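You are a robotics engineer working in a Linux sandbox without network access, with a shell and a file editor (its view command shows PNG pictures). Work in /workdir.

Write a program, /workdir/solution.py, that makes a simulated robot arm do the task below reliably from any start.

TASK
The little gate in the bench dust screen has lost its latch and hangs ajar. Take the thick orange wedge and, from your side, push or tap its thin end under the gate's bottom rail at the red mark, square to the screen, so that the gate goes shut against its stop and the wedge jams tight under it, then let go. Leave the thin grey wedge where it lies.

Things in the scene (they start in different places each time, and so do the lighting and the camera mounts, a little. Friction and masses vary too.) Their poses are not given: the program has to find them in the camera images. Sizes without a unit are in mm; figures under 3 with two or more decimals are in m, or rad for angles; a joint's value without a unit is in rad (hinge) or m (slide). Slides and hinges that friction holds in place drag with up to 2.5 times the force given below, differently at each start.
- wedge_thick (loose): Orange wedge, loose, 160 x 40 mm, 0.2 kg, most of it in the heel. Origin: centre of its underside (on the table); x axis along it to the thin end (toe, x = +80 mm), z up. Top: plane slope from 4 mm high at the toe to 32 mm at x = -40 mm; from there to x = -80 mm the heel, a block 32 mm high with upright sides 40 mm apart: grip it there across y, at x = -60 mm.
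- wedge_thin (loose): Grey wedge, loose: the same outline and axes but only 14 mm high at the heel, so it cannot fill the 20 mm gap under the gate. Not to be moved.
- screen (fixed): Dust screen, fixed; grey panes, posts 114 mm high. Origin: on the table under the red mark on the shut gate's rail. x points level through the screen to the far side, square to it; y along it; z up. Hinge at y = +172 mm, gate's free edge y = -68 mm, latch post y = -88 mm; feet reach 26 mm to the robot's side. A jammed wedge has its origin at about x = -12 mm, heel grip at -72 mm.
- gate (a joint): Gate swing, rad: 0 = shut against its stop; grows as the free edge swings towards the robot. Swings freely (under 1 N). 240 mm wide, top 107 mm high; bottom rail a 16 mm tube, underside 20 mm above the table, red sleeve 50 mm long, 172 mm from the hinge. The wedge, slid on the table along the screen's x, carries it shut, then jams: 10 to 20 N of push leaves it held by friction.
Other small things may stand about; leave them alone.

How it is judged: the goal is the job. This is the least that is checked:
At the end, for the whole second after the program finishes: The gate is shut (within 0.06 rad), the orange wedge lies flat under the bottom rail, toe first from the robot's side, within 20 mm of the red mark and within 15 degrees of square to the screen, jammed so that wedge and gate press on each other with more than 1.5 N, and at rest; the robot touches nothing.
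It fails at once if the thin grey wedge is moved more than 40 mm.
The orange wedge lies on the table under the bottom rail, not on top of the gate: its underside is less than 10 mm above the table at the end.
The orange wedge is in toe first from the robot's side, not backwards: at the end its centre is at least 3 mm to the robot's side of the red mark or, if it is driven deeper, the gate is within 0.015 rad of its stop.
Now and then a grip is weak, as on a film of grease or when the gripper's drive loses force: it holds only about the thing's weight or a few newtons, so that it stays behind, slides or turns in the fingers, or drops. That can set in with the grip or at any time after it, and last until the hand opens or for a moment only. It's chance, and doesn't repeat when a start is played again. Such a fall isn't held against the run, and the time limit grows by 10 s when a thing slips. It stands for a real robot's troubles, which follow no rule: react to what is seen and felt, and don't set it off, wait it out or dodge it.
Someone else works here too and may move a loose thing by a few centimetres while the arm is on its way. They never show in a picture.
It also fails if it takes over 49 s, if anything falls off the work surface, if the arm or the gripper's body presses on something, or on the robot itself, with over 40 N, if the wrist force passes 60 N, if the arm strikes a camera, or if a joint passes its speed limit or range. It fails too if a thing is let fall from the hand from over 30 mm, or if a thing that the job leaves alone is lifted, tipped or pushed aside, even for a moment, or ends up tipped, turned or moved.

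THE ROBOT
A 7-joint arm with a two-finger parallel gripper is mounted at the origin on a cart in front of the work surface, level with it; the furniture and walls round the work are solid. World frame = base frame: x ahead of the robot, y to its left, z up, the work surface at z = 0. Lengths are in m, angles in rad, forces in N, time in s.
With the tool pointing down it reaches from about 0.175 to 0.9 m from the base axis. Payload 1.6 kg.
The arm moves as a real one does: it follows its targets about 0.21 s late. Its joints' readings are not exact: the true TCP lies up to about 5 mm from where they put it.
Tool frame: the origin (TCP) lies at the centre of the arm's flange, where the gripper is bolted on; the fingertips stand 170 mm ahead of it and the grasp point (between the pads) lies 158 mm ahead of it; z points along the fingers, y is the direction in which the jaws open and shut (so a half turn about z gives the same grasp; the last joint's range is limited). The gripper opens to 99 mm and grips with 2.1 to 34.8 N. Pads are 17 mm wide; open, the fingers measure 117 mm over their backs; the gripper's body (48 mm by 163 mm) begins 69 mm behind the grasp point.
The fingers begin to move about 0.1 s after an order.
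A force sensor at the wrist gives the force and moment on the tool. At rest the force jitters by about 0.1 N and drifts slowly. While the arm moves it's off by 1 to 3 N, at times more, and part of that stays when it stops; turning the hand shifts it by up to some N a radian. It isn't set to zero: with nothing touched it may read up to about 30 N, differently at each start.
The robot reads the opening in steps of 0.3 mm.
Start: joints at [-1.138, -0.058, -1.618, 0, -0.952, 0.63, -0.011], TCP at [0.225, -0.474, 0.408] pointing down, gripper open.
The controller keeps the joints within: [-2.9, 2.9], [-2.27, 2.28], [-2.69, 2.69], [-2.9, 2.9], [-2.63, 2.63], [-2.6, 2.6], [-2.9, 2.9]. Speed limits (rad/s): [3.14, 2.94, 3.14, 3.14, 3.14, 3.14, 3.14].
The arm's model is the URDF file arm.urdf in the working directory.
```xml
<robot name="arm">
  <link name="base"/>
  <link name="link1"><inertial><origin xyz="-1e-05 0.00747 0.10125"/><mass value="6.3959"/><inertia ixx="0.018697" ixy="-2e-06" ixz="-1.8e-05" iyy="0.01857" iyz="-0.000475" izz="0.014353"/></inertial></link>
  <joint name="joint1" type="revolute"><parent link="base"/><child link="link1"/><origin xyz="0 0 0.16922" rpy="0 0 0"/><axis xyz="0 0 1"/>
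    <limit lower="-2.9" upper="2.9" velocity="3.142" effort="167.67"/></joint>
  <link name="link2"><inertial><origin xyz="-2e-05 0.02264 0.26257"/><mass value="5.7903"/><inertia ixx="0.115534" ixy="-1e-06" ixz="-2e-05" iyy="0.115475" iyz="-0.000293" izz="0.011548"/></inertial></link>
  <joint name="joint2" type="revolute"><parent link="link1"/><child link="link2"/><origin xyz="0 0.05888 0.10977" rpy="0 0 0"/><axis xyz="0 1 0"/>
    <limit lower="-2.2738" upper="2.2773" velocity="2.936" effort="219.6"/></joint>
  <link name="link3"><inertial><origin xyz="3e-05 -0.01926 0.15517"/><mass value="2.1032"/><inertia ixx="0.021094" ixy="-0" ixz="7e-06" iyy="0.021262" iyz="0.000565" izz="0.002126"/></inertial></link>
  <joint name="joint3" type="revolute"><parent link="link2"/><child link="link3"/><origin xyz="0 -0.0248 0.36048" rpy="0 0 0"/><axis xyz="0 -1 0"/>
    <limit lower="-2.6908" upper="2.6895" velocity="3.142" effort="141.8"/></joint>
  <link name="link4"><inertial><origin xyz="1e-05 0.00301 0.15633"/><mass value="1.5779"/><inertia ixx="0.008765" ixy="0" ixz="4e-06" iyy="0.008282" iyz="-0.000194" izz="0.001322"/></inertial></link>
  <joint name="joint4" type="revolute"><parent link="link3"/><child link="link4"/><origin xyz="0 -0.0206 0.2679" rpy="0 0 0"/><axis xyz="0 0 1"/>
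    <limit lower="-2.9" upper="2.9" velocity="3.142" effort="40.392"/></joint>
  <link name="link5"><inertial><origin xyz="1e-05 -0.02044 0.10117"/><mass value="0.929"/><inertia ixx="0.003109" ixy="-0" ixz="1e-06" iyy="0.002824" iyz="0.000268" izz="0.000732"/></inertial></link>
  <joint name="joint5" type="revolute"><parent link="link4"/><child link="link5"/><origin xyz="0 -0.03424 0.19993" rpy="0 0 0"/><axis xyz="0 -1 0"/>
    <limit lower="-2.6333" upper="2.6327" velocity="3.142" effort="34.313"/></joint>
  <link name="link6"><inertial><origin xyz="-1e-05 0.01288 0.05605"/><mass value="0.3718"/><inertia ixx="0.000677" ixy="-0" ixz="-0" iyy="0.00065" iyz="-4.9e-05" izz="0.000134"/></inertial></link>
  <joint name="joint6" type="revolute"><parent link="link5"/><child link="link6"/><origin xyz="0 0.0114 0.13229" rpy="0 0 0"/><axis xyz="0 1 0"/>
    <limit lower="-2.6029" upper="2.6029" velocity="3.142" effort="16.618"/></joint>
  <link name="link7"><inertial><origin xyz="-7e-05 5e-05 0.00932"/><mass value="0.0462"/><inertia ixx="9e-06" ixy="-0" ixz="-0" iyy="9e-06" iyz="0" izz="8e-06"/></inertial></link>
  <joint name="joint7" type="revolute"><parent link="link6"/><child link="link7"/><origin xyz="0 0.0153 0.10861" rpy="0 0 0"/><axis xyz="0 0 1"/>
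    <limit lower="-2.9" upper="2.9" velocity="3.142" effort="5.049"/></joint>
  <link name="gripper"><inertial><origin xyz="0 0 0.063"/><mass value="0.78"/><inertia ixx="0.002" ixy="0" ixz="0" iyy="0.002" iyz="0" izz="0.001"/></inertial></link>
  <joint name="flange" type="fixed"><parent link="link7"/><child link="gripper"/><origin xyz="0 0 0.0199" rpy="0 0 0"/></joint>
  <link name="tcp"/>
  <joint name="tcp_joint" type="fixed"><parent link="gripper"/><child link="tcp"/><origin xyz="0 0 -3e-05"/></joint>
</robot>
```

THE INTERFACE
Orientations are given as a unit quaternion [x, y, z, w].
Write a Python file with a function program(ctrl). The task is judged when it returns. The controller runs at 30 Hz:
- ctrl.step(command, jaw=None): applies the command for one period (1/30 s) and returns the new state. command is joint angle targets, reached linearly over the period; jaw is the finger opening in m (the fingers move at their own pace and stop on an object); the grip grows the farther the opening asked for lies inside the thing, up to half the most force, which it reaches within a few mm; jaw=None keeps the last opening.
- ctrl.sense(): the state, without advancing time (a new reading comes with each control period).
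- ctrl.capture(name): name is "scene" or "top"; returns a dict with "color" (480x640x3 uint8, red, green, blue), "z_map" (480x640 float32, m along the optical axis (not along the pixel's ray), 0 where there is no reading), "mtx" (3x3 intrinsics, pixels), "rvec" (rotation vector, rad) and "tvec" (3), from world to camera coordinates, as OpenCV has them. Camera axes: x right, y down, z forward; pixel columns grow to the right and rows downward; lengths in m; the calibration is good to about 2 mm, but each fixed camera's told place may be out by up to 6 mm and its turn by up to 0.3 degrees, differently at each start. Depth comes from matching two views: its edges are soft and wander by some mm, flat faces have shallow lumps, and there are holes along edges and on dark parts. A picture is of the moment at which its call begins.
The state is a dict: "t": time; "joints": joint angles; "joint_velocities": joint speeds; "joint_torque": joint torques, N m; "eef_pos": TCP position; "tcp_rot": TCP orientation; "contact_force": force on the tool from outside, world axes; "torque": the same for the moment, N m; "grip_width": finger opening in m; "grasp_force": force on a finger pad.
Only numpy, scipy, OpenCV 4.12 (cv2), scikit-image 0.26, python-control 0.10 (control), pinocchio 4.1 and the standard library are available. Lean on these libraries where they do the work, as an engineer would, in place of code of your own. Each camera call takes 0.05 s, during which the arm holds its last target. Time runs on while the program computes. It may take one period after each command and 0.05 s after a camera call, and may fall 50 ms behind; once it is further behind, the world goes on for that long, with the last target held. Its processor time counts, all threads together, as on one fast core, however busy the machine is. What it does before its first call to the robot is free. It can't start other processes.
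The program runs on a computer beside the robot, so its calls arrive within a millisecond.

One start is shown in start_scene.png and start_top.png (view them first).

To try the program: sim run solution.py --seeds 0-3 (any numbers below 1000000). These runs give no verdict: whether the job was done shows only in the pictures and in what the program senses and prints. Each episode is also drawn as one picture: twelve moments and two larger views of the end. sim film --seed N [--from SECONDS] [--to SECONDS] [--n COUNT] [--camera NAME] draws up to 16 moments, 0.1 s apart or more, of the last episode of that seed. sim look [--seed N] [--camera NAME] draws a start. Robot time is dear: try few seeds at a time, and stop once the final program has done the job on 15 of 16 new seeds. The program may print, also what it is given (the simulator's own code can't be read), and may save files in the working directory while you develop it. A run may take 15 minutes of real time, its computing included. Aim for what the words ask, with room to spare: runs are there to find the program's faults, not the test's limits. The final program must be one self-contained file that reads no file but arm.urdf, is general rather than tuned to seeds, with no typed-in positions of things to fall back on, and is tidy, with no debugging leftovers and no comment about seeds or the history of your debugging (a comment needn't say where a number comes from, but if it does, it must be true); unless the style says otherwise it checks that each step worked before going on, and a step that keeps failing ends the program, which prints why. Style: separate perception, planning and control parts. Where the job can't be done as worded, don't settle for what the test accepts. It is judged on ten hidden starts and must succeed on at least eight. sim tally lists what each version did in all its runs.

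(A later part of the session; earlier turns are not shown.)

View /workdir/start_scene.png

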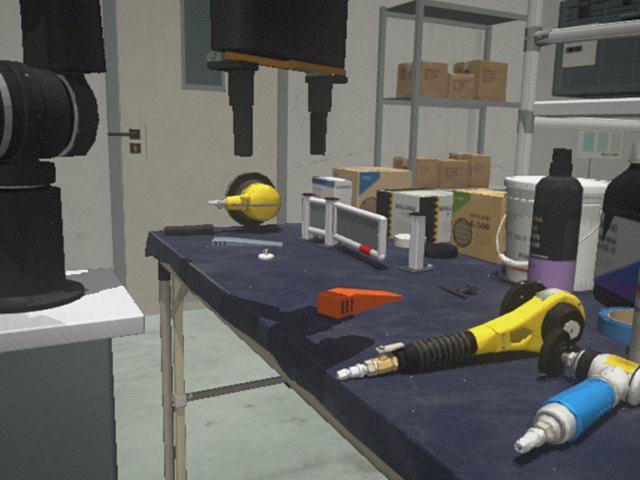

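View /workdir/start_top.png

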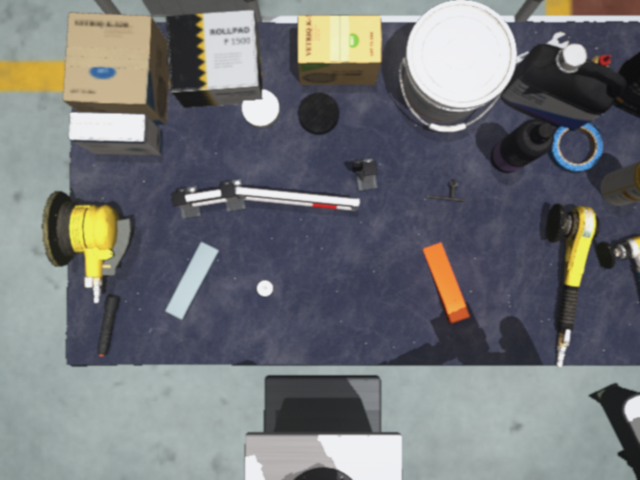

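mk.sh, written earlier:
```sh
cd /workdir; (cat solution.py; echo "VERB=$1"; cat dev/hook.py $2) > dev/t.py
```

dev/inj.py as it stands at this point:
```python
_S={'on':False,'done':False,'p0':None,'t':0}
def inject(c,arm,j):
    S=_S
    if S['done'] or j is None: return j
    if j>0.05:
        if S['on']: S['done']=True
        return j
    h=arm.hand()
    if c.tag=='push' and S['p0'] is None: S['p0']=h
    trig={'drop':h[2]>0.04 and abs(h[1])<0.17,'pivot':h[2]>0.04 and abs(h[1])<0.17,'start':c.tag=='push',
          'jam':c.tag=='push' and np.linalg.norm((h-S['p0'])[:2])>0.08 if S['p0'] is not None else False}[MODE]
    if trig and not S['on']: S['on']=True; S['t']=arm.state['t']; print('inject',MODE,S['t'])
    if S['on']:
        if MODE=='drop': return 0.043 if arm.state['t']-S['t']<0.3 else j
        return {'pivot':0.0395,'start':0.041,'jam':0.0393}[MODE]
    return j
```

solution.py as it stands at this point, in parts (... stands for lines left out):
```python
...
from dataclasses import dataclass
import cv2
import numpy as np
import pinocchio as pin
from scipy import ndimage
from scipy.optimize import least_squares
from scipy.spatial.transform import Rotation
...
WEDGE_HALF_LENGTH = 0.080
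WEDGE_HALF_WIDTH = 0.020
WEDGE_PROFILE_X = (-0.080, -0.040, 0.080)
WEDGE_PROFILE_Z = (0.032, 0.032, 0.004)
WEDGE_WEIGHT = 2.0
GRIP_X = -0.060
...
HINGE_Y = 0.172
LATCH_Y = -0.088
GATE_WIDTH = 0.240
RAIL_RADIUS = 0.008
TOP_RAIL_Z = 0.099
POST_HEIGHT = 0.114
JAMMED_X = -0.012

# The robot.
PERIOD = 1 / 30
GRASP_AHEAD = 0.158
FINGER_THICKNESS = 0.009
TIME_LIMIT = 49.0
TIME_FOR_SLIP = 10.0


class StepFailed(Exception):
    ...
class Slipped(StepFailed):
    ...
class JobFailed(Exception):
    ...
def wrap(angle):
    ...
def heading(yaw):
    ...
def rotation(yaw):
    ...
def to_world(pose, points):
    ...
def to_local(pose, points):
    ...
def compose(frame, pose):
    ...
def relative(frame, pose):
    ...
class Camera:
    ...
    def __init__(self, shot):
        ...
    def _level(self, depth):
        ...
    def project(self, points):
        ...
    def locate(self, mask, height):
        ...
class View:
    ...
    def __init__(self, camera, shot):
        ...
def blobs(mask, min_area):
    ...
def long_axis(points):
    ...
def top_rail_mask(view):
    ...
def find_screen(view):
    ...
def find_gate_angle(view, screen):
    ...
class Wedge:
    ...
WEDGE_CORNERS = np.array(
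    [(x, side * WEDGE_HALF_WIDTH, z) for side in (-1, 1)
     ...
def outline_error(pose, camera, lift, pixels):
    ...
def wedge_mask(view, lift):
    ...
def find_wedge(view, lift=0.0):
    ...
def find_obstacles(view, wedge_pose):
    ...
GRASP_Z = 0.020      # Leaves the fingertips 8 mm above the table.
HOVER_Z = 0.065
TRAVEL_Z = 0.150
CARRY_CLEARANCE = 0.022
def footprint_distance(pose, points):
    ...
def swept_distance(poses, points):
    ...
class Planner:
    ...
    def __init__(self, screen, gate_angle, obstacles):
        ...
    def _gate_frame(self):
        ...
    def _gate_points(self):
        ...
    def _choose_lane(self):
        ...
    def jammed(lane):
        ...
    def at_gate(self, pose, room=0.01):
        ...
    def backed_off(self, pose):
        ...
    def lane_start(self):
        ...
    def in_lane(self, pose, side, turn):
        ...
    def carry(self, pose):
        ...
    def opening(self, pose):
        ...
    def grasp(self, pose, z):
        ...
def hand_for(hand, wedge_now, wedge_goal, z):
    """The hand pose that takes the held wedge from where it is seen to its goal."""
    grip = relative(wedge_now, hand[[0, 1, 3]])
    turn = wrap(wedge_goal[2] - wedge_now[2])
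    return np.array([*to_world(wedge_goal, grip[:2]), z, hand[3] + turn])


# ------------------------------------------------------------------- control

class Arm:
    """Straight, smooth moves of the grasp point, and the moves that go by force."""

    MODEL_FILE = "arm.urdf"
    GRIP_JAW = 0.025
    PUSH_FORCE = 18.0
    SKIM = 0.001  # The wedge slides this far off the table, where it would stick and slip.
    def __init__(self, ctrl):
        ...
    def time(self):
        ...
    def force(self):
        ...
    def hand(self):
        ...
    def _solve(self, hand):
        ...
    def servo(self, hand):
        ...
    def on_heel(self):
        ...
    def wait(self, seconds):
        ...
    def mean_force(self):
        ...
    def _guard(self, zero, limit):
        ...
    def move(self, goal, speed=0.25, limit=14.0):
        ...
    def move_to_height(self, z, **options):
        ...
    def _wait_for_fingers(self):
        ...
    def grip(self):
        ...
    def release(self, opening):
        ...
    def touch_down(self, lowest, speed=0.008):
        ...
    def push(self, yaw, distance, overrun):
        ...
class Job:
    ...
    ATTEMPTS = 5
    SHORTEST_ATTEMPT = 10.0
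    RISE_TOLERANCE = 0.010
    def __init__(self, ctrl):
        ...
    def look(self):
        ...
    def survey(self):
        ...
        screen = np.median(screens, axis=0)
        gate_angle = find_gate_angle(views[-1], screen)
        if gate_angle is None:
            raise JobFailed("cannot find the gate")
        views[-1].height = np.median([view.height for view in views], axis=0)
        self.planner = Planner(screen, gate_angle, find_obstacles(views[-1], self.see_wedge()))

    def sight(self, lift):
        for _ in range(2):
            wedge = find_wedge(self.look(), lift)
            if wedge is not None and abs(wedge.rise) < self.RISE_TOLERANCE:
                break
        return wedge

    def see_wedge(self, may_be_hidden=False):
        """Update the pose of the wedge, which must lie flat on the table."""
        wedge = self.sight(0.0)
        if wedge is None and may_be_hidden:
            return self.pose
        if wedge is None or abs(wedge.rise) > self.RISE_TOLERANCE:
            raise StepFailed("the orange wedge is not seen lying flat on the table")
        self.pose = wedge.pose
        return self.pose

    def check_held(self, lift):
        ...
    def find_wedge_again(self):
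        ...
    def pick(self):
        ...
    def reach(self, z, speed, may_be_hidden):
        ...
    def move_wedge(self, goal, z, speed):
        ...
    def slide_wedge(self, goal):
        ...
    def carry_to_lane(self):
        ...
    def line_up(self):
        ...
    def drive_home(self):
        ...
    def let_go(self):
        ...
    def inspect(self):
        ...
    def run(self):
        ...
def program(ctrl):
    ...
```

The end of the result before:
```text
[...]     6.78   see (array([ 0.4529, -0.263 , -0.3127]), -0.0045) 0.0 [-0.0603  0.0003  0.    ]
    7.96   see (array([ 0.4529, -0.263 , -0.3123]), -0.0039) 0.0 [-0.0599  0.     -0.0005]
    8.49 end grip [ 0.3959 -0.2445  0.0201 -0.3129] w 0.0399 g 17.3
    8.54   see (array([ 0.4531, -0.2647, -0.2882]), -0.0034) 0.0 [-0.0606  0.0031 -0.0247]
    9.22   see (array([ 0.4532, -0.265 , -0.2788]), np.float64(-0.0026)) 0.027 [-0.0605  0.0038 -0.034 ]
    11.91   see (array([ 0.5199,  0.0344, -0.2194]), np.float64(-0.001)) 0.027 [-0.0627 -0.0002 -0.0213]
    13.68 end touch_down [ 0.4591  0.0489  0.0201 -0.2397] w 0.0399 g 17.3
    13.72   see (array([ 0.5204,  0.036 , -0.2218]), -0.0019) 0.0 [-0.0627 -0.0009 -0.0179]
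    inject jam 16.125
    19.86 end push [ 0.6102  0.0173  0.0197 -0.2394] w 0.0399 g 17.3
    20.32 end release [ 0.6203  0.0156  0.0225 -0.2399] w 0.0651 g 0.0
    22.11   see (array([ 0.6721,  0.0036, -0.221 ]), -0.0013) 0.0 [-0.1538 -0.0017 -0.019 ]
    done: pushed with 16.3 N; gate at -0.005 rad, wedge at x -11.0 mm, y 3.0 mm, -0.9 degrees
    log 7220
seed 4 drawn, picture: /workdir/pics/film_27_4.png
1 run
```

```bash
cd /workdir; sed -i "s/'pivot':0.0395/'pivot':0.03995/; s/'jam':0.0393/'jam':0.0401/; s/'jam':c.tag=='push' and .*}\[MODE\]/'jam':c.tag=='push' and arm.force()[0]-arm.zero[0]<-9}[MODE]/" dev/inj.py
for m in "pivot 9" "jam 4" "jam 2"; do set -- $m; sh dev/mk.sh 1 dev/inj.py; echo "MODE='$1'" >> dev/t.py; sim run dev/t.py --seeds $2; done
```

```text
seed 9: ran (26.49 s, 0.07 s of it while the program computed)
  peaks (forces smoothed over 0.04 s; joint_speed as a share of its limit): {'wrist_N': 17.86, 'joint_speed': 0.51}; upsets: ['wedge_thick was moved 22 mm at 2.5 s']
  printed:
    0.42   see (array([0.4555, 0.288 , 0.4078]), -0.0021) 0.0 [-0.5134 -0.6079 -1.5348]
    3.27   see (array([0.4368, 0.2774, 0.4032]), -0.0023) 0.0 [-0.0393  0.0011  0.0023]
    4.26   see (array([0.4364, 0.2767, 0.4135]), -0.0015) 0.0 [-0.0583  0.0013 -0.0102]
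    5.44   see (array([0.4362, 0.2771, 0.4063]), -0.0004) 0.0 [-0.0599 -0.0008  0.007 ]
    5.97 end grip [0.3815 0.2527 0.0201 0.4135] w 0.0399 g 17.4
    6.03   see (array([0.4364, 0.2766, 0.412 ]), -0.002) 0.0 [-0.0599  0.0001  0.0015]
    6.88   see (array([0.4363, 0.2756, 0.4111]), np.float64(-0.0022)) 0.047 [-0.0596  0.0007  0.0025]
    inject pivot 7.7417
    8.96   see (array([ 0.5111, -0.049 ,  0.1212]), np.float64(-0.0015)) 0.047 [-0.0584 -0.0011  0.0007]
    11.03 end touch_down [ 0.4538 -0.0584  0.02    0.1206] w 0.0399 g 3.0
    11.07   see (array([ 0.5111, -0.0507,  0.1208]), -0.0018) 0.0 [-0.0579 -0.0008 -0.0002]
    17.14 end push [ 0.6244 -0.038   0.0192  0.1207] w 0.0399 g 1.9
    attempt 1 failed at 17.1 s: the hand passed the jam with only 3.9 N of push
    17.61 end release [ 0.6276 -0.0378  0.0195  0.1206] w 0.0651 g 0.0
    18.36   see (array([ 0.6689, -0.0317,  0.1207]), -0.0017) 0.0 [-0.0424 -0.001   0.    ]
    19.02   see (array([ 0.6689, -0.0318,  0.1206]), -0.0005) 0.0 [-0.0587  0.0002  0.0002]
    20.21   see (array([ 0.6689, -0.0318,  0.1199]), -0.0018) 0.0 [-0.0599 -0.0001  0.0007]
    20.74 end grip [ 0.6094 -0.0392  0.0201  0.1205] w 0.0399 g 17.4
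    20.79   see (array([ 0.6689, -0.0318,  0.121 ]), -0.0003) 0.0 [-0.0599 -0.0002 -0.0004]
    22.93 end push [ 0.6103 -0.039   0.02    0.1192] w 0.0399 g 17.4
    23.39 end release [ 0.6221 -0.0378  0.0233  0.1206] w 0.0651 g 0.0
    25.14   see (array([ 0.6699, -0.0315,  0.1173]), -0.0015) 0.0 [-0.1478 -0.0002  0.0036]
    done: pushed with 16.8 N; gate at -0.011 rad, wedge at x -9.7 mm, y 1.9 mm, -0.0 degrees
    log 8323
seed 9 drawn, picture: /workdir/pics/film_28_9.png
1 run
seed 4: ran (25.21 s, 0.07 s of it while the program computed)
  peaks (forces smoothed over 0.04 s; joint_speed as a share of its limit): {'wrist_N': 17.34, 'joint_speed': 0.32}
  printed:
    0.42   see (array([ 0.454 , -0.2599, -0.3222]), -0.003) 0.0 [-0.1492 -0.2753 -0.8047]
    1.84   see (array([ 0.4538, -0.26  , -0.3193]), -0.0028) 0.0 [-0.0603 -0.0012 -0.0073]
    2.83   see (array([ 0.454 , -0.2599, -0.3208]), -0.0028) 0.0 [-0.0595 -0.0002  0.0016]
    4.01   see (array([ 0.4539, -0.26  , -0.3201]), -0.0028) 0.0 [-0.06    0.     -0.0008]
    4.54 end grip [ 0.3971 -0.241   0.0201 -0.3206] w 0.0399 g 17.3
    4.59   see (array([ 0.4537, -0.2616, -0.2956]), -0.0036) 0.0 [-0.0602  0.0033 -0.025 ]
    5.28   see (array([ 0.4541, -0.2617, -0.2913]), np.float64(-0.0038)) 0.027 [-0.0603  0.0034 -0.0293]
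    7.92   see (array([ 0.5197,  0.0342, -0.2176]), np.float64(-0.0024)) 0.027 [-0.0623 -0.0003 -0.0187]
    9.69 end touch_down [ 0.4592  0.0484  0.0201 -0.2353] w 0.0399 g 17.3
    9.74   see (array([ 0.5202,  0.0357, -0.2168]), -0.0018) 0.0 [-0.0623 -0.0007 -0.0184]
    inject jam 14.7417
    16.04 end push [ 0.6239  0.0138  0.019  -0.2355] w 0.0402 g 3.3
    attempt 1 failed at 16.0 s: the hand passed the jam with only 6.7 N of push
    16.51 end release [ 0.6301  0.013   0.0204 -0.2355] w 0.0651 g 0.0
    17.26   see None 0.0 None
    17.31   see (array([ 0.6712,  0.0035, -0.2222]), -0.0011) 0.0 [-0.0427 -0.     -0.0133]
    17.98   see (array([ 0.6711,  0.0029, -0.2131]), -0.0018) 0.0 [-0.0587  0.0011 -0.0099]
    19.16   see (array([ 0.6711,  0.0028, -0.2107]), -0.0016) 0.0 [-0.0599  0.0004 -0.0025]
    19.69 end grip [ 0.6125  0.0157  0.0201 -0.2128] w 0.0399 g 17.4
    19.74   see (array([ 0.6713,  0.0032, -0.2153]), -0.0028) 0.0 [-0.0601 -0.0003  0.0024]
    21.61 end push [ 0.6132  0.0154  0.02   -0.2131] w 0.0399 g 17.4
    22.07 end release [ 0.6241  0.0131  0.023  -0.2136] w 0.0651 g 0.0
    23.86   see (array([ 0.672 ,  0.0029, -0.2128]), -0.0022) 0.0 [-0.1485 -0.001  -0.0005]
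    done: pushed with 16.4 N; gate at -0.001 rad, wedge at x -11.0 mm, y 2.3 mm, -0.4 degrees
    log 7220
seed 4 drawn, picture: /workdir/pics/film_29_4.png
1 run
seed 2: ran (24.92 s, 0.07 s of it while the program computed)
  peaks (forces smoothed over 0.04 s; joint_speed as a share of its limit): {'wrist_N': 17.74, 'joint_speed': 0.32}; upsets: ['wedge_thick was moved 19 mm at 1.3 s']
  printed:
    0.42   see (array([ 0.429 , -0.2551, -0.4398]), -0.0017) 0.0 [-0.0913 -0.2845 -0.6872]
    1.84   see (array([ 0.4454, -0.2641, -0.4355]), -0.0015) 0.0 [-0.0787  0.     -0.008 ]
    2.83   see (array([ 0.4453, -0.2641, -0.434 ]), -0.0015) 0.0 [-0.0596  0.0001 -0.0015]
    4.01   see (array([ 0.4453, -0.264 , -0.4373]), -0.0015) 0.0 [-0.0599 -0.0002  0.0036]
    4.54 end grip [ 0.3909 -0.2388  0.02   -0.4335] w 0.0399 g 17.4
    4.59   see (array([ 0.4449, -0.2658, -0.4181]), -0.0029) 0.0 [-0.0603  0.0028 -0.0155]
    5.28   see (array([ 0.4452, -0.2662, -0.4239]), np.float64(-0.003)) 0.027 [-0.0605  0.0025 -0.0101]
    7.89   see (array([ 0.4635, -0.0018, -0.2025]), np.float64(-0.0029)) 0.027 [-0.0608  0.0016 -0.0076]
    9.66 end touch_down [ 0.4049  0.0133  0.0202 -0.2088] w 0.0399 g 17.4
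    9.71   see (array([ 0.4643, -0.0004, -0.1969]), -0.0042) 0.0 [-0.061   0.0018 -0.0119]
    inject jam 14.7083
    15.71 end push [ 0.5676 -0.0196  0.0199 -0.2087] w 0.0402 g 1.0
    attempt 1 failed at 15.7 s: the hand passed the jam with only 2.0 N of push
    16.18 end release [ 0.5705 -0.0198  0.0199 -0.2084] w 0.0651 g 0.0
    16.93   see (array([ 0.6124, -0.031 , -0.1868]), -0.0041) 0.0 [-0.0435  0.003  -0.022 ]
    17.56   see (array([ 0.6125, -0.0307, -0.1895]), -0.0004) 0.0 [-0.0587 -0.0001  0.0013]
    18.74   see (array([ 0.6124, -0.0311, -0.1847]), -0.0012) 0.0 [-0.0599  0.0004 -0.0052]
    19.27 end grip [ 0.5534 -0.0189  0.0201 -0.1895] w 0.0399 g 17.4
    19.32   see (array([ 0.6122, -0.032 , -0.1624]), -0.0014) 0.0 [-0.0602  0.0034 -0.0271]
    21.32 end push [ 0.554  -0.0191  0.02   -0.1876] w 0.0399 g 17.4
    21.79 end release [ 0.5656 -0.0219  0.0231 -0.1895] w 0.0651 g 0.0
    23.57   see (array([ 0.6134, -0.0314, -0.1743]), -0.0031) 0.0 [-0.1484  0.0033 -0.0157]
    done: pushed with 16.5 N; gate at 0.004 rad, wedge at x -11.5 mm, y -0.1 mm, 1.4 degrees
    log 4292
seed 2 drawn, picture: /workdir/pics/film_30_2.png
1 run
```

```bash
cd /workdir; python3 - <<'E'
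s=open('solution.py').read()
a='''        if wedge is None and may_be_hidden:
            return self.pose
        if wedge is None or abs(wedge.rise) > self.RISE_TOLERANCE:
            raise StepFailed("the orange wedge is not seen lying flat on the table")
        self.pose = wedge.pose
        return self.pose
'''
b='''        if wedge is not None and abs(wedge.rise) < self.RISE_TOLERANCE:
            self.pose = wedge.pose
        elif not may_be_hidden:
            raise StepFailed("the orange wedge is not seen lying flat on the table")
        return self.pose
'''
assert a in s
s=s.replace(a,b)
s=s.replace("    def sight(self, lift):\n",'    def sight(self, lift):\n        """The wedge as the camera sees it, with a second look if the first is in doubt."""\n')
s=s.replace("SKIM = 0.001  # The wedge slides this far off the table, where it would stick and slip.","SKIM = 0.001  # Long slides start this far above the table, on which the wedge would judder.")
s=s.replace("# The robot.\n","# The robot and the time allowed.\n")
open('solution.py','w').write(s)
E
sed -n '245,480p' solution.py; sim run solution.py --seeds 100-107
```

```text
    uphill = np.polyfit(to_local(axis, surface)[:, 0], heights, 1)[0] > 0
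    axis[2] += np.pi * uphill
    along = to_local(axis, points)[:, 0]
    fits = [least_squares(outline_error, compose(axis, [shift, 0.0, 0.0]), loss="soft_l1",
                          x_scale=[0.002, 0.002, 0.03], diff_step=1e-4, ftol=1e-3, max_nfev=12,
                          args=(view.camera, lift, outline))
            for shift in (along.max() - WEDGE_HALF_LENGTH, along.min() + WEDGE_HALF_LENGTH)]
    best = min(fits, key=lambda fit: fit.cost)
    if np.percentile(np.abs(best.fun), 80) > 2.0:
        return None
    top = np.interp(to_local(best.x, surface)[:, 0], WEDGE_PROFILE_X, WEDGE_PROFILE_Z)
    return Wedge(np.append(best.x[:2], wrap(best.x[2])), float(np.median(heights - top)) - lift)


def find_obstacles(view, wedge_pose):
    """Points (x, y, height) of all on the table but the wedge, by their height or brightness."""
    brightness = view.color.max(axis=2)
    table = np.median(brightness[np.abs(view.height) < 0.005])
    standing = (view.height > 0.012) | ((brightness > 1.7 * table) & (view.height > -0.008))
    standing = ndimage.binary_opening(standing, np.ones((3, 3)))
    standing[1::2] = standing[:, 1::2] = False
    heights = view.height[standing]
    points = view.camera.locate(standing, heights)
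    # Depth misses thin upright parts, so nothing is taken to be lower than 25 mm.
    found = np.column_stack([points, np.maximum(heights, 0.025)])
    return found[footprint_distance(wedge_pose, points) > 0.012]


# ------------------------------------------------------------------ planning

GRASP_Z = 0.020      # Leaves the fingertips 8 mm above the table.
HOVER_Z = 0.065
TRAVEL_Z = 0.150
CARRY_CLEARANCE = 0.022


def footprint_distance(pose, points):
    """Distance of each point from the footprint of a wedge at this pose."""
    outside = np.abs(to_local(pose, points)) - [WEDGE_HALF_LENGTH, WEDGE_HALF_WIDTH]
    return np.linalg.norm(np.maximum(outside, 0.0), axis=1)


def swept_distance(poses, points):
    """Distance of each point from the ground that the wedge covers going through these poses."""
    distance = np.full(len(points), np.inf)
    for start, end in zip(poses, poses[1:]):
        count = 3 + int(np.linalg.norm(end[:2] - start[:2]) / 0.025)
        for pose in np.linspace(start, end, count):
            distance = np.minimum(distance, footprint_distance(pose, points))
    return distance


class Planner:
    """Wedge poses, ways and finger openings that keep clear of the gate and other things."""

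    def __init__(self, screen, gate_angle, obstacles):
        self.screen = screen
        self.gate_angle = gate_angle
        x, y = to_local(screen, obstacles[:, :2]).T
        in_reach = (x < 0.1) & (x > -0.5) & (np.abs(y) < 0.55) & (obstacles[:, 2] < 0.3)
        gate_x, gate_y = to_local(self._gate_frame(), obstacles[:, :2]).T
        on_gate = (gate_x > -0.03) & (gate_x < 0.05) & (gate_y < 0) & (gate_y > -GATE_WIDTH - 0.015)
        self.things = obstacles[in_reach & ~on_gate]
        self.lane = self._choose_lane()

    def _gate_frame(self):
        return compose(self.screen, [0.0, HINGE_Y, -self.gate_angle])

    def _gate_points(self):
        line = np.linspace([-RAIL_RADIUS, 0.0], [-RAIL_RADIUS, -GATE_WIDTH], 25)
        return np.column_stack([to_world(self._gate_frame(), line), np.full(len(line), POST_HEIGHT)])

    def _choose_lane(self):
        """The line to push along: square through the mark, unless something stands too close."""
        lanes = [compose(self.screen, [0.0, side, turn]) for side, turn in
                 [(0, 0), (0.005, 0), (-0.005, 0), (0.005, -0.08), (-0.005, 0.08)]]
        best, best_room = None, 0.0
        # Before the gate the fingers need room too; beyond it there is only the toe.
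        wanted = np.where(to_local(self.screen, self.things[:, :2])[:, 0] < 0, 0.02, 0.005)
        for lane in lanes:
            ends = [self.backed_off(self.jammed(lane)), self.jammed(lane)]
            room = (swept_distance(ends, self.things[:, :2]) / wanted).min(initial=np.inf)
            if room >= 1.0:
                return lane
            if room > best_room:
                best, best_room = lane, room
        if best is None:
            raise JobFailed("something stands in the wedge's way to the gate")
        return best

    @staticmethod
    def jammed(lane):
        return compose(lane, [JAMMED_X, 0.0, 0.0])

    def at_gate(self, pose, room=0.01):
        return footprint_distance(pose, self._gate_points()[:, :2]).min() < room

    def backed_off(self, pose):
        """The pose drawn back along its own axis until it is clear of the gate."""
        while self.at_gate(pose, room=0.028):
            pose = compose(pose, [-0.004, 0.0, 0.0])
        return pose

    def lane_start(self):
        return self.backed_off(self.jammed(self.lane))

    def in_lane(self, pose, side, turn):
        x, y, yaw = relative(self.lane, pose)
        return x < 0.02 and abs(y) < side and abs(yaw) < turn

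    def carry(self, pose):
        """Poses from here to the lane's start, and the lift that clears all on the way."""
        goal = self.lane_start()
        goal[2] = pose[2] + wrap(goal[2] - pose[2])
        obstacles = np.vstack([self.things, self._gate_points()])
        options = []
        for back in (0.0, 0.03, 0.06):
            corner = pose - np.append(back * heading(self.lane[2]), 0.0)
            way = [pose, corner, goal] if back else [pose, goal]
            below = obstacles[swept_distance(way, obstacles[:, :2]) < 0.02, 2]
            options.append((way[1:], below.max(initial=0.005) + CARRY_CLEARANCE))
            if options[-1][1] < 0.06:
                break
        return min(options, key=lambda option: option[1])

    def opening(self, pose):
        """The finger opening to come down with: wide, if things beside the heel allow."""
        x, y = to_local(pose, self.things[:, :2]).T
        room = np.abs(y[np.abs(x - GRIP_X) < 0.025]).min(initial=np.inf)
        return float(np.clip(2 * (room - FINGER_THICKNESS - 0.012), 0.06, 0.09))

    def grasp(self, pose, z):
        """The hand pose at the heel, turned so that the last joint stays near its middle."""
        turn = wrap(self.lane[2] - pose[2])
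        yaw = pose[2] - np.pi * np.round((pose[2] + turn / 2) / np.pi)
        return np.array([*to_world(pose, [GRIP_X, 0.0]), z, yaw])


def hand_for(hand, wedge_now, wedge_goal, z):
    """The hand pose that takes the held wedge from where it is seen to its goal."""
    grip = relative(wedge_now, hand[[0, 1, 3]])
    turn = wrap(wedge_goal[2] - wedge_now[2])
    return np.array([*to_world(wedge_goal, grip[:2]), z, hand[3] + turn])


# ------------------------------------------------------------------- control

class Arm:
    """Straight, smooth moves of the grasp point, and the moves that go by force."""

    MODEL_FILE = "arm.urdf"
    GRIP_JAW = 0.025
    PUSH_FORCE = 18.0
    SKIM = 0.001  # Long slides start this far above the table, on which the wedge would judder.

    def __init__(self, ctrl):
        self.model = pin.buildModelFromUrdf(self.MODEL_FILE)
        self.data = self.model.createData()
        self.tcp = self.model.getFrameId("tcp")
        self.ctrl = ctrl
        self.state = ctrl.sense()
        self.joints = np.array(self.state["joints"])
        self.posture = self.joints.copy()
        self.target = self.hand()
        self.jaw = None
        self.holding = False
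        self.zero = self.force()  # The force reading with nothing touched.
        self.table_z = GRASP_Z    # The hand's height when the held wedge lies on the table.

    def time(self):
        return self.ctrl.sense()["t"]

    def force(self):
        return np.array(self.state["contact_force"])

    def hand(self):
        """The measured hand pose."""
        tool = Rotation.from_quat(self.state["tcp_rot"]).as_matrix()
        yaw = np.arctan2(-tool[1, 0], -tool[0, 0])
        expected = self.state["joints"][0] - self.state["joints"][6]
        return np.append(self.state["eef_pos"] + GRASP_AHEAD * tool[:, 2],
                         expected + wrap(yaw - expected))

    def _solve(self, hand):
        """Inverse kinematics from the last target; the spare freedom holds the posture."""
        goal = pin.rpy.rpyToMatrix(0.0, np.pi, hand[3])
        position = hand[:3] + [0.0, 0.0, GRASP_AHEAD]
        joints = self.joints.copy()
        for _ in range(3):
            jacobian = pin.computeFrameJacobian(self.model, self.data, joints, self.tcp,
                                                pin.LOCAL_WORLD_ALIGNED)
            tool = pin.updateFramePlacement(self.model, self.data, self.tcp)
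            error = np.append(position - tool.translation, pin.log3(goal @ tool.rotation.T))
            relax = 0.01 * (self.posture - joints)
            joints += relax + np.linalg.pinv(jacobian, 1e-3) @ (error - jacobian @ relax)
        return np.clip(joints, self.model.lowerPositionLimit + 0.05,
                       self.model.upperPositionLimit - 0.05)

    def servo(self, hand):
        """Command a hand pose for one period."""
        change = self._solve(hand) - self.joints
        excess = np.max(np.abs(change) / (0.75 * self.model.velocityLimit * PERIOD))
        self.joints = self.joints + change / max(excess, 1.0)
        self.target = np.array(hand, float)
        self.state = self.ctrl.step(self.joints, self.jaw)
        if self.holding and not self.on_heel():
            self.holding = False
            raise Slipped("the wedge slipped out of the fingers")

    def on_heel(self):
        return abs(self.state["grip_width"] - 2 * WEDGE_HALF_WIDTH) < 0.005

    def wait(self, seconds):
        for _ in range(round(seconds / PERIOD)):
            self.servo(self.target)

    def mean_force(self):
        readings = []
        for _ in range(3):
            self.servo(self.target)
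            readings.append(self.force())
        return np.mean(readings, axis=0)

    def _guard(self, zero, limit):
        if np.linalg.norm(self.force() - zero) > limit:
            self.servo(self.hand())
            raise StepFailed("the hand met something on its way")

    def move(self, goal, speed=0.25, limit=14.0):
        """Go to a hand pose and come to rest; stop if the force changes by more than limit."""
        start, zero = self.target, self.force()
        distance, turn = np.linalg.norm((goal - start)[:3]), abs(goal[3] - start[3])
        duration = max(distance / speed, turn / 0.9, 1.8 * np.sqrt(distance), 0.2)
        for s in np.linspace(0.0, 1.0, 1 + int(np.ceil(duration / PERIOD)))[1:]:
            self.servo(start + (goal - start) * s ** 3 * (10 - 15 * s + 6 * s * s))
            self._guard(zero, limit)
seed 100: ran (19.4 s)
  peaks (forces smoothed over 0.04 s; joint_speed as a share of its limit): {'wrist_N': 17.34, 'joint_speed': 0.5}
  printed:
    done: pushed with 16.4 N; gate at -0.014 rad, wedge at x -10.1 mm, y -1.1 mm, 0.7 degrees
seed 101: ran (1.65 s)
  peaks (forces smoothed over 0.04 s; joint_speed as a share of its limit): {'wrist_N': 0.02, 'joint_speed': 0.0}
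  printed:
    stopped: something stands in the wedge's way to the gate
seed 102: ran (19.97 s)
  peaks (forces smoothed over 0.04 s; joint_speed as a share of its limit): {'wrist_N': 17.36, 'joint_speed': 0.32}; upsets: ['wedge_thick was moved 26 mm at 1.3 s']
  printed:
    done: pushed with 16.5 N; gate at -0.011 rad, wedge at x -10.4 mm, y 2.3 mm, 0.1 degrees
seed 103: ran (20.87 s)
  peaks (forces smoothed over 0.04 s; joint_speed as a share of its limit): {'wrist_N': 17.85, 'joint_speed': 0.51}; upsets: ['wedge_thick was moved 18 mm at 2.2 s']
  printed:
    done: pushed with 16.6 N; gate at 0.002 rad, wedge at x -11.4 mm, y -1.1 mm, 0.8 degrees
seed 104: ran (20.22 s, 0.05 s of it while the program computed)
  peaks (forces smoothed over 0.04 s; joint_speed as a share of its limit): {'wrist_N': 17.27, 'joint_speed': 0.54}
  printed:
    done: pushed with 16.5 N; gate at -0.009 rad, wedge at x -10.3 mm, y -1.6 mm, 0.9 degrees
seed 105: ran (19.2 s)
  peaks (forces smoothed over 0.04 s; joint_speed as a share of its limit): {'wrist_N': 17.81, 'joint_speed': 0.28}; upsets: ['wedge_thick was moved 29 mm at 1.4 s']
  printed:
    done: pushed with 16.9 N; gate at 0.001 rad, wedge at x -11.3 mm, y 1.0 mm, -0.8 degrees
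seed 106: ran (20.67 s)
  peaks (forces smoothed over 0.04 s; joint_speed as a share of its limit): {'wrist_N': 17.59, 'joint_speed': 0.51}
  printed:
    done: pushed with 16.6 N; gate at -0.005 rad, wedge at x -11.0 mm, y -2.2 mm, 0.5 degrees
seed 107: ran (19.2 s)
  peaks (forces smoothed over 0.04 s; joint_speed as a share of its limit): {'wrist_N': 17.74, 'joint_speed': 0.38}
  printed:
    done: pushed with 16.8 N; gate at -0.003 rad, wedge at x -10.4 mm, y 1.0 mm, -0.6 degrees
seed 100 drawn, picture: /workdir/pics/film_38_100.png
seed 102 drawn, picture: /workdir/pics/film_38_102.png
seed 103 drawn, picture: /workdir/pics/film_38_103.png
seed 104 drawn, picture: /workdir/pics/film_38_104.png
seed 105 drawn, picture: /workdir/pics/film_38_105.png
seed 106 drawn, picture: /workdir/pics/film_38_106.png
seed 107 drawn, picture: /workdir/pics/film_38_107.png
8 run
```

```bash
cd /workdir; sh dev/mk.sh 1; sim run dev/t.py --seeds 101 | tee /tmp/o; K=$(grep -o 'log [0-9]*' /tmp/o | cut -c5-); cat > dev/o2.py <<E
import sys;sys.path.insert(0,'.')
import pickle,cv2,numpy as np, solution as S
sh=[s for t,s in pickle.load(open('data/r$K.pkl','rb'))['shots']]
cam=S.Camera(sh[0]);V=[S.View(cam,s) for s in sh[1:6]]
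sc=np.median([S.find_screen(v) for v in V],0);g=S.find_gate_angle(V[-1],sc);w=S.find_wedge(V[-1]);V[-1].height=np.median([v.height for v in V],0)
S.Planner._choose_lane=lambda s:s.screen
p=S.Planner(sc,g,S.find_obstacles(V[-1],w.pose));print(sc,g,w)
d=S.swept_distance([p.lane_start(),p.jammed(sc)],p.things[:,:2]);print(np.c_[S.to_local(sc,p.things[d<.004,:2]),p.things[d<.004,2]].round(3))
k=4;im=cv2.resize(V[-1].color[...,::-1],None,fx=k,fy=k,interpolation=cv2.INTER_CUBIC)
for u in ((cam.project(p.things)+.5)*k).astype(int): cv2.circle(im,tuple(map(int,u)),1,(0,255,0))
for q in [p.lane_start(),p.jammed(sc)]:
    u=(cam.project(np.c_[S.to_world(q,S.WEDGE_CORNERS[:,:2]),S.WEDGE_CORNERS[:,2]])+.5)*k;cv2.polylines(im,[cv2.convexHull(u.round().astype('i4'))],True,(255,255,0))
cv2.imwrite('dev/z.png',im[80*k:370*k,150*k:500*k])
E
python3 dev/o2.py
```

View /workdir/dev/z.png

```text
seed 101: ran (1.72 s, 0.07 s of it while the program computed)
  peaks (forces smoothed over 0.04 s; joint_speed as a share of its limit): {'wrist_N': 0.02, 'joint_speed': 0.0}
  printed:
    0.42   see (array([ 0.4597, -0.2766, -0.1209]), -0.0026) 0.0 [-0.209  -0.224  -1.0061]
    stopped: something stands in the wedge's way to the gate
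    log 5341
1 run
[0.8045512  0.0367453  0.86144375] 0.9228755801351871 Wedge(pose=array([ 0.45967766, -0.27655352, -0.12089091]), rise=-0.0025798219822934128)
[[ 0.071  0.021  0.025]
 [ 0.07   0.017  0.025]
 [ 0.066  0.021  0.025]
 [ 0.065  0.017  0.025]
 [ 0.023 -0.018  0.025]
 [ 0.019 -0.02   0.025]
 [ 0.015 -0.022  0.025]
 [ 0.062  0.02   0.025]
 [ 0.023 -0.012  0.025]
 [ 0.019 -0.014  0.025]
 [ 0.016 -0.017  0.025]
 [ 0.013 -0.019  0.025]
 [ 0.009 -0.022  0.025]
 [ 0.058  0.024  0.025]
 [ 0.024 -0.006  0.025]
 [ 0.02  -0.008  0.025]
 [ 0.016 -0.011  0.025]
 [ 0.013 -0.013  0.025]
 [ 0.01  -0.016  0.025]
 [ 0.007 -0.019  0.025]
 [ 0.004 -0.022  0.025]
 [ 0.02  -0.002  0.025]
 [ 0.016 -0.005  0.025]
 [ 0.013 -0.007  0.025]
 [ 0.01  -0.01   0.025]
 [ 0.007 -0.013  0.025]
 [ 0.004 -0.016  0.025]
 [ 0.001 -0.018  0.025]
 [-0.002 -0.021  0.025]
 [-0.006 -0.024  0.025]
 [ 0.021  0.003  0.025]
 [ 0.017  0.001  0.025]
 [ 0.013 -0.001  0.025]
 [ 0.01  -0.004  0.025]
 [ 0.007 -0.007  0.025]
 [ 0.005 -0.01   0.025]
 [ 0.001 -0.013  0.025]
 [-0.002 -0.016  0.025]
 [-0.005 -0.018  0.025]
 [-0.008 -0.021  0.025]
 [-0.011 -0.023  0.025]
 [ 0.018  0.007  0.025]
 [ 0.014  0.005  0.025]
 [ 0.011  0.002  0.025]
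 [ 0.008 -0.001  0.025]
 [ 0.005 -0.004  0.025]
 [ 0.002 -0.007  0.025]
 [-0.001 -0.01   0.025]
 [-0.005 -0.012  0.025]
 [-0.008 -0.015  0.025]
 [-0.011 -0.018  0.025]
 [-0.014 -0.02   0.025]
 [-0.017 -0.023  0.025]
 [ 0.014  0.01   0.025]
 [ 0.011  0.008  0.025]
 [ 0.008  0.005  0.025]
 [ 0.005  0.002  0.025]
 [ 0.002 -0.001  0.025]
 [-0.001 -0.004  0.025]
 [-0.004 -0.006  0.025]
 [-0.007 -0.009  0.025]
 [-0.01  -0.012  0.025]
 [-0.014 -0.015  0.025]
 [-0.017 -0.017  0.025]
 [-0.02  -0.02   0.025]
 [-0.023 -0.023  0.025]
 [ 0.012  0.013  0.025]
 [ 0.008  0.011  0.025]
 [ 0.005  0.008  0.025]
 [ 0.002  0.005  0.025]
 [-0.001  0.002  0.025]
 [-0.004 -0.     0.025]
 [-0.007 -0.003  0.025]
 [-0.011 -0.006  0.025]
 [-0.013 -0.009  0.025]
 [-0.016 -0.012  0.025]
 [-0.019 -0.015  0.025]
 [-0.022 -0.017  0.025]
 [-0.026 -0.02   0.025]
 [-0.029 -0.022  0.025]
 [ 0.009  0.016  0.025]
 [ 0.005  0.014  0.025]
 [ 0.002  0.011  0.025]
 [-0.001  0.008  0.025]
 [-0.004  0.005  0.025]
 [-0.007  0.003  0.025]
 [-0.01  -0.     0.025]
 [-0.013 -0.003  0.025]
 [-0.016 -0.006  0.025]
 [-0.019 -0.009  0.025]
 [-0.022 -0.011  0.025]
 [-0.025 -0.014  0.025]
 [-0.028 -0.017  0.025]
 [-0.031 -0.02   0.025]
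 [-0.035 -0.022  0.025]
 [ 0.003  0.017  0.025]
 [-0.     0.014  0.025]
 [-0.004  0.011  0.025]
 [-0.007  0.009  0.025]
 [-0.009  0.005  0.025]
 [-0.013  0.003  0.025]
 [-0.016 -0.     0.025]
 [-0.019 -0.003  0.025]
 [-0.022 -0.005  0.025]
 [-0.025 -0.008  0.025]
 [-0.028 -0.011  0.025]
 [-0.031 -0.014  0.025]
 [-0.034 -0.017  0.025]
 [-0.037 -0.019  0.025]
 [-0.04  -0.022  0.025]
 [ 0.001  0.019  0.025]
 [-0.003  0.017  0.025]
 [-0.006  0.014  0.025]
 [-0.009  0.012  0.025]
 [-0.013  0.009  0.025]
 [-0.015  0.006  0.025]
 [-0.018  0.003  0.025]
 [-0.021  0.     0.025]
 [-0.025 -0.002  0.025]
 [-0.028 -0.005  0.025]
 [-0.031 -0.007  0.025]
 [-0.034 -0.011  0.025]
 [-0.037 -0.014  0.025]
 [-0.04  -0.016  0.025]
 [-0.043 -0.019  0.025]
 [-0.046 -0.022  0.025]
 [-0.005  0.02   0.025]
 [-0.009  0.017  0.025]
 [-0.012  0.015  0.025]
 [-0.015  0.012  0.025]
 [-0.018  0.009  0.025]
 [-0.021  0.006  0.025]
 [-0.024  0.003  0.025]
 [-0.027  0.001  0.025]
 [-0.03  -0.002  0.025]
 [-0.034 -0.004  0.025]
 [-0.037 -0.007  0.025]
 [-0.04  -0.01   0.025]
 [-0.043 -0.013  0.025]
 [-0.046 -0.016  0.025]
 [-0.049 -0.019  0.025]
 [-0.052 -0.022  0.025]
 [-0.011  0.02   0.025]
 [-0.015  0.018  0.025]
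 [-0.018  0.015  0.025]
 [-0.021  0.012  0.025]
 [-0.024  0.009  0.025]
 [-0.027  0.007  0.025]
 [-0.03   0.004  0.025]
 [-0.033  0.001  0.025]
 [-0.036 -0.002  0.025]
 [-0.039 -0.005  0.025]
 [-0.043 -0.007  0.025]
 [-0.046 -0.01   0.025]
 [-0.049 -0.013  0.025]
 [-0.052 -0.016  0.025]
 [-0.055 -0.019  0.025]
 [-0.017  0.02   0.025]
 [-0.021  0.018  0.025]
 [-0.024  0.015  0.025]
 [-0.027  0.013  0.025]
 [-0.03   0.01   0.025]
 [-0.033  0.007  0.025]
 [-0.036  0.004  0.025]
 [-0.039  0.001  0.025]
 [-0.042 -0.001  0.025]
 [-0.045 -0.004  0.025]
 [-0.048 -0.007  0.025]
 [-0.052 -0.01   0.025]
 [-0.054 -0.013  0.025]
 [-0.057 -0.016  0.025]
 [-0.023  0.021  0.025]
 [-0.027  0.018  0.025]
 [-0.03   0.016  0.025]
 [-0.033  0.013  0.025]
 [-0.036  0.01   0.025]
 [-0.039  0.007  0.025]
 [-0.042  0.004  0.025]
 [-0.045  0.002  0.025]
 [-0.048 -0.001  0.025]
 [-0.051 -0.004  0.025]
 [-0.054 -0.007  0.025]
 [-0.057 -0.01   0.025]
 [-0.029  0.021  0.025]
 [-0.032  0.019  0.025]
 [-0.035  0.016  0.025]
 [-0.039  0.013  0.025]
 [-0.042  0.01   0.025]
 [-0.045  0.007  0.025]
 [-0.048  0.005  0.025]
 [-0.051  0.002  0.025]
 [-0.054 -0.001  0.025]
 [-0.057 -0.004  0.025]
 [-0.044  0.013  0.025]
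 [-0.047  0.01   0.025]
 [-0.05   0.007  0.025]]
```

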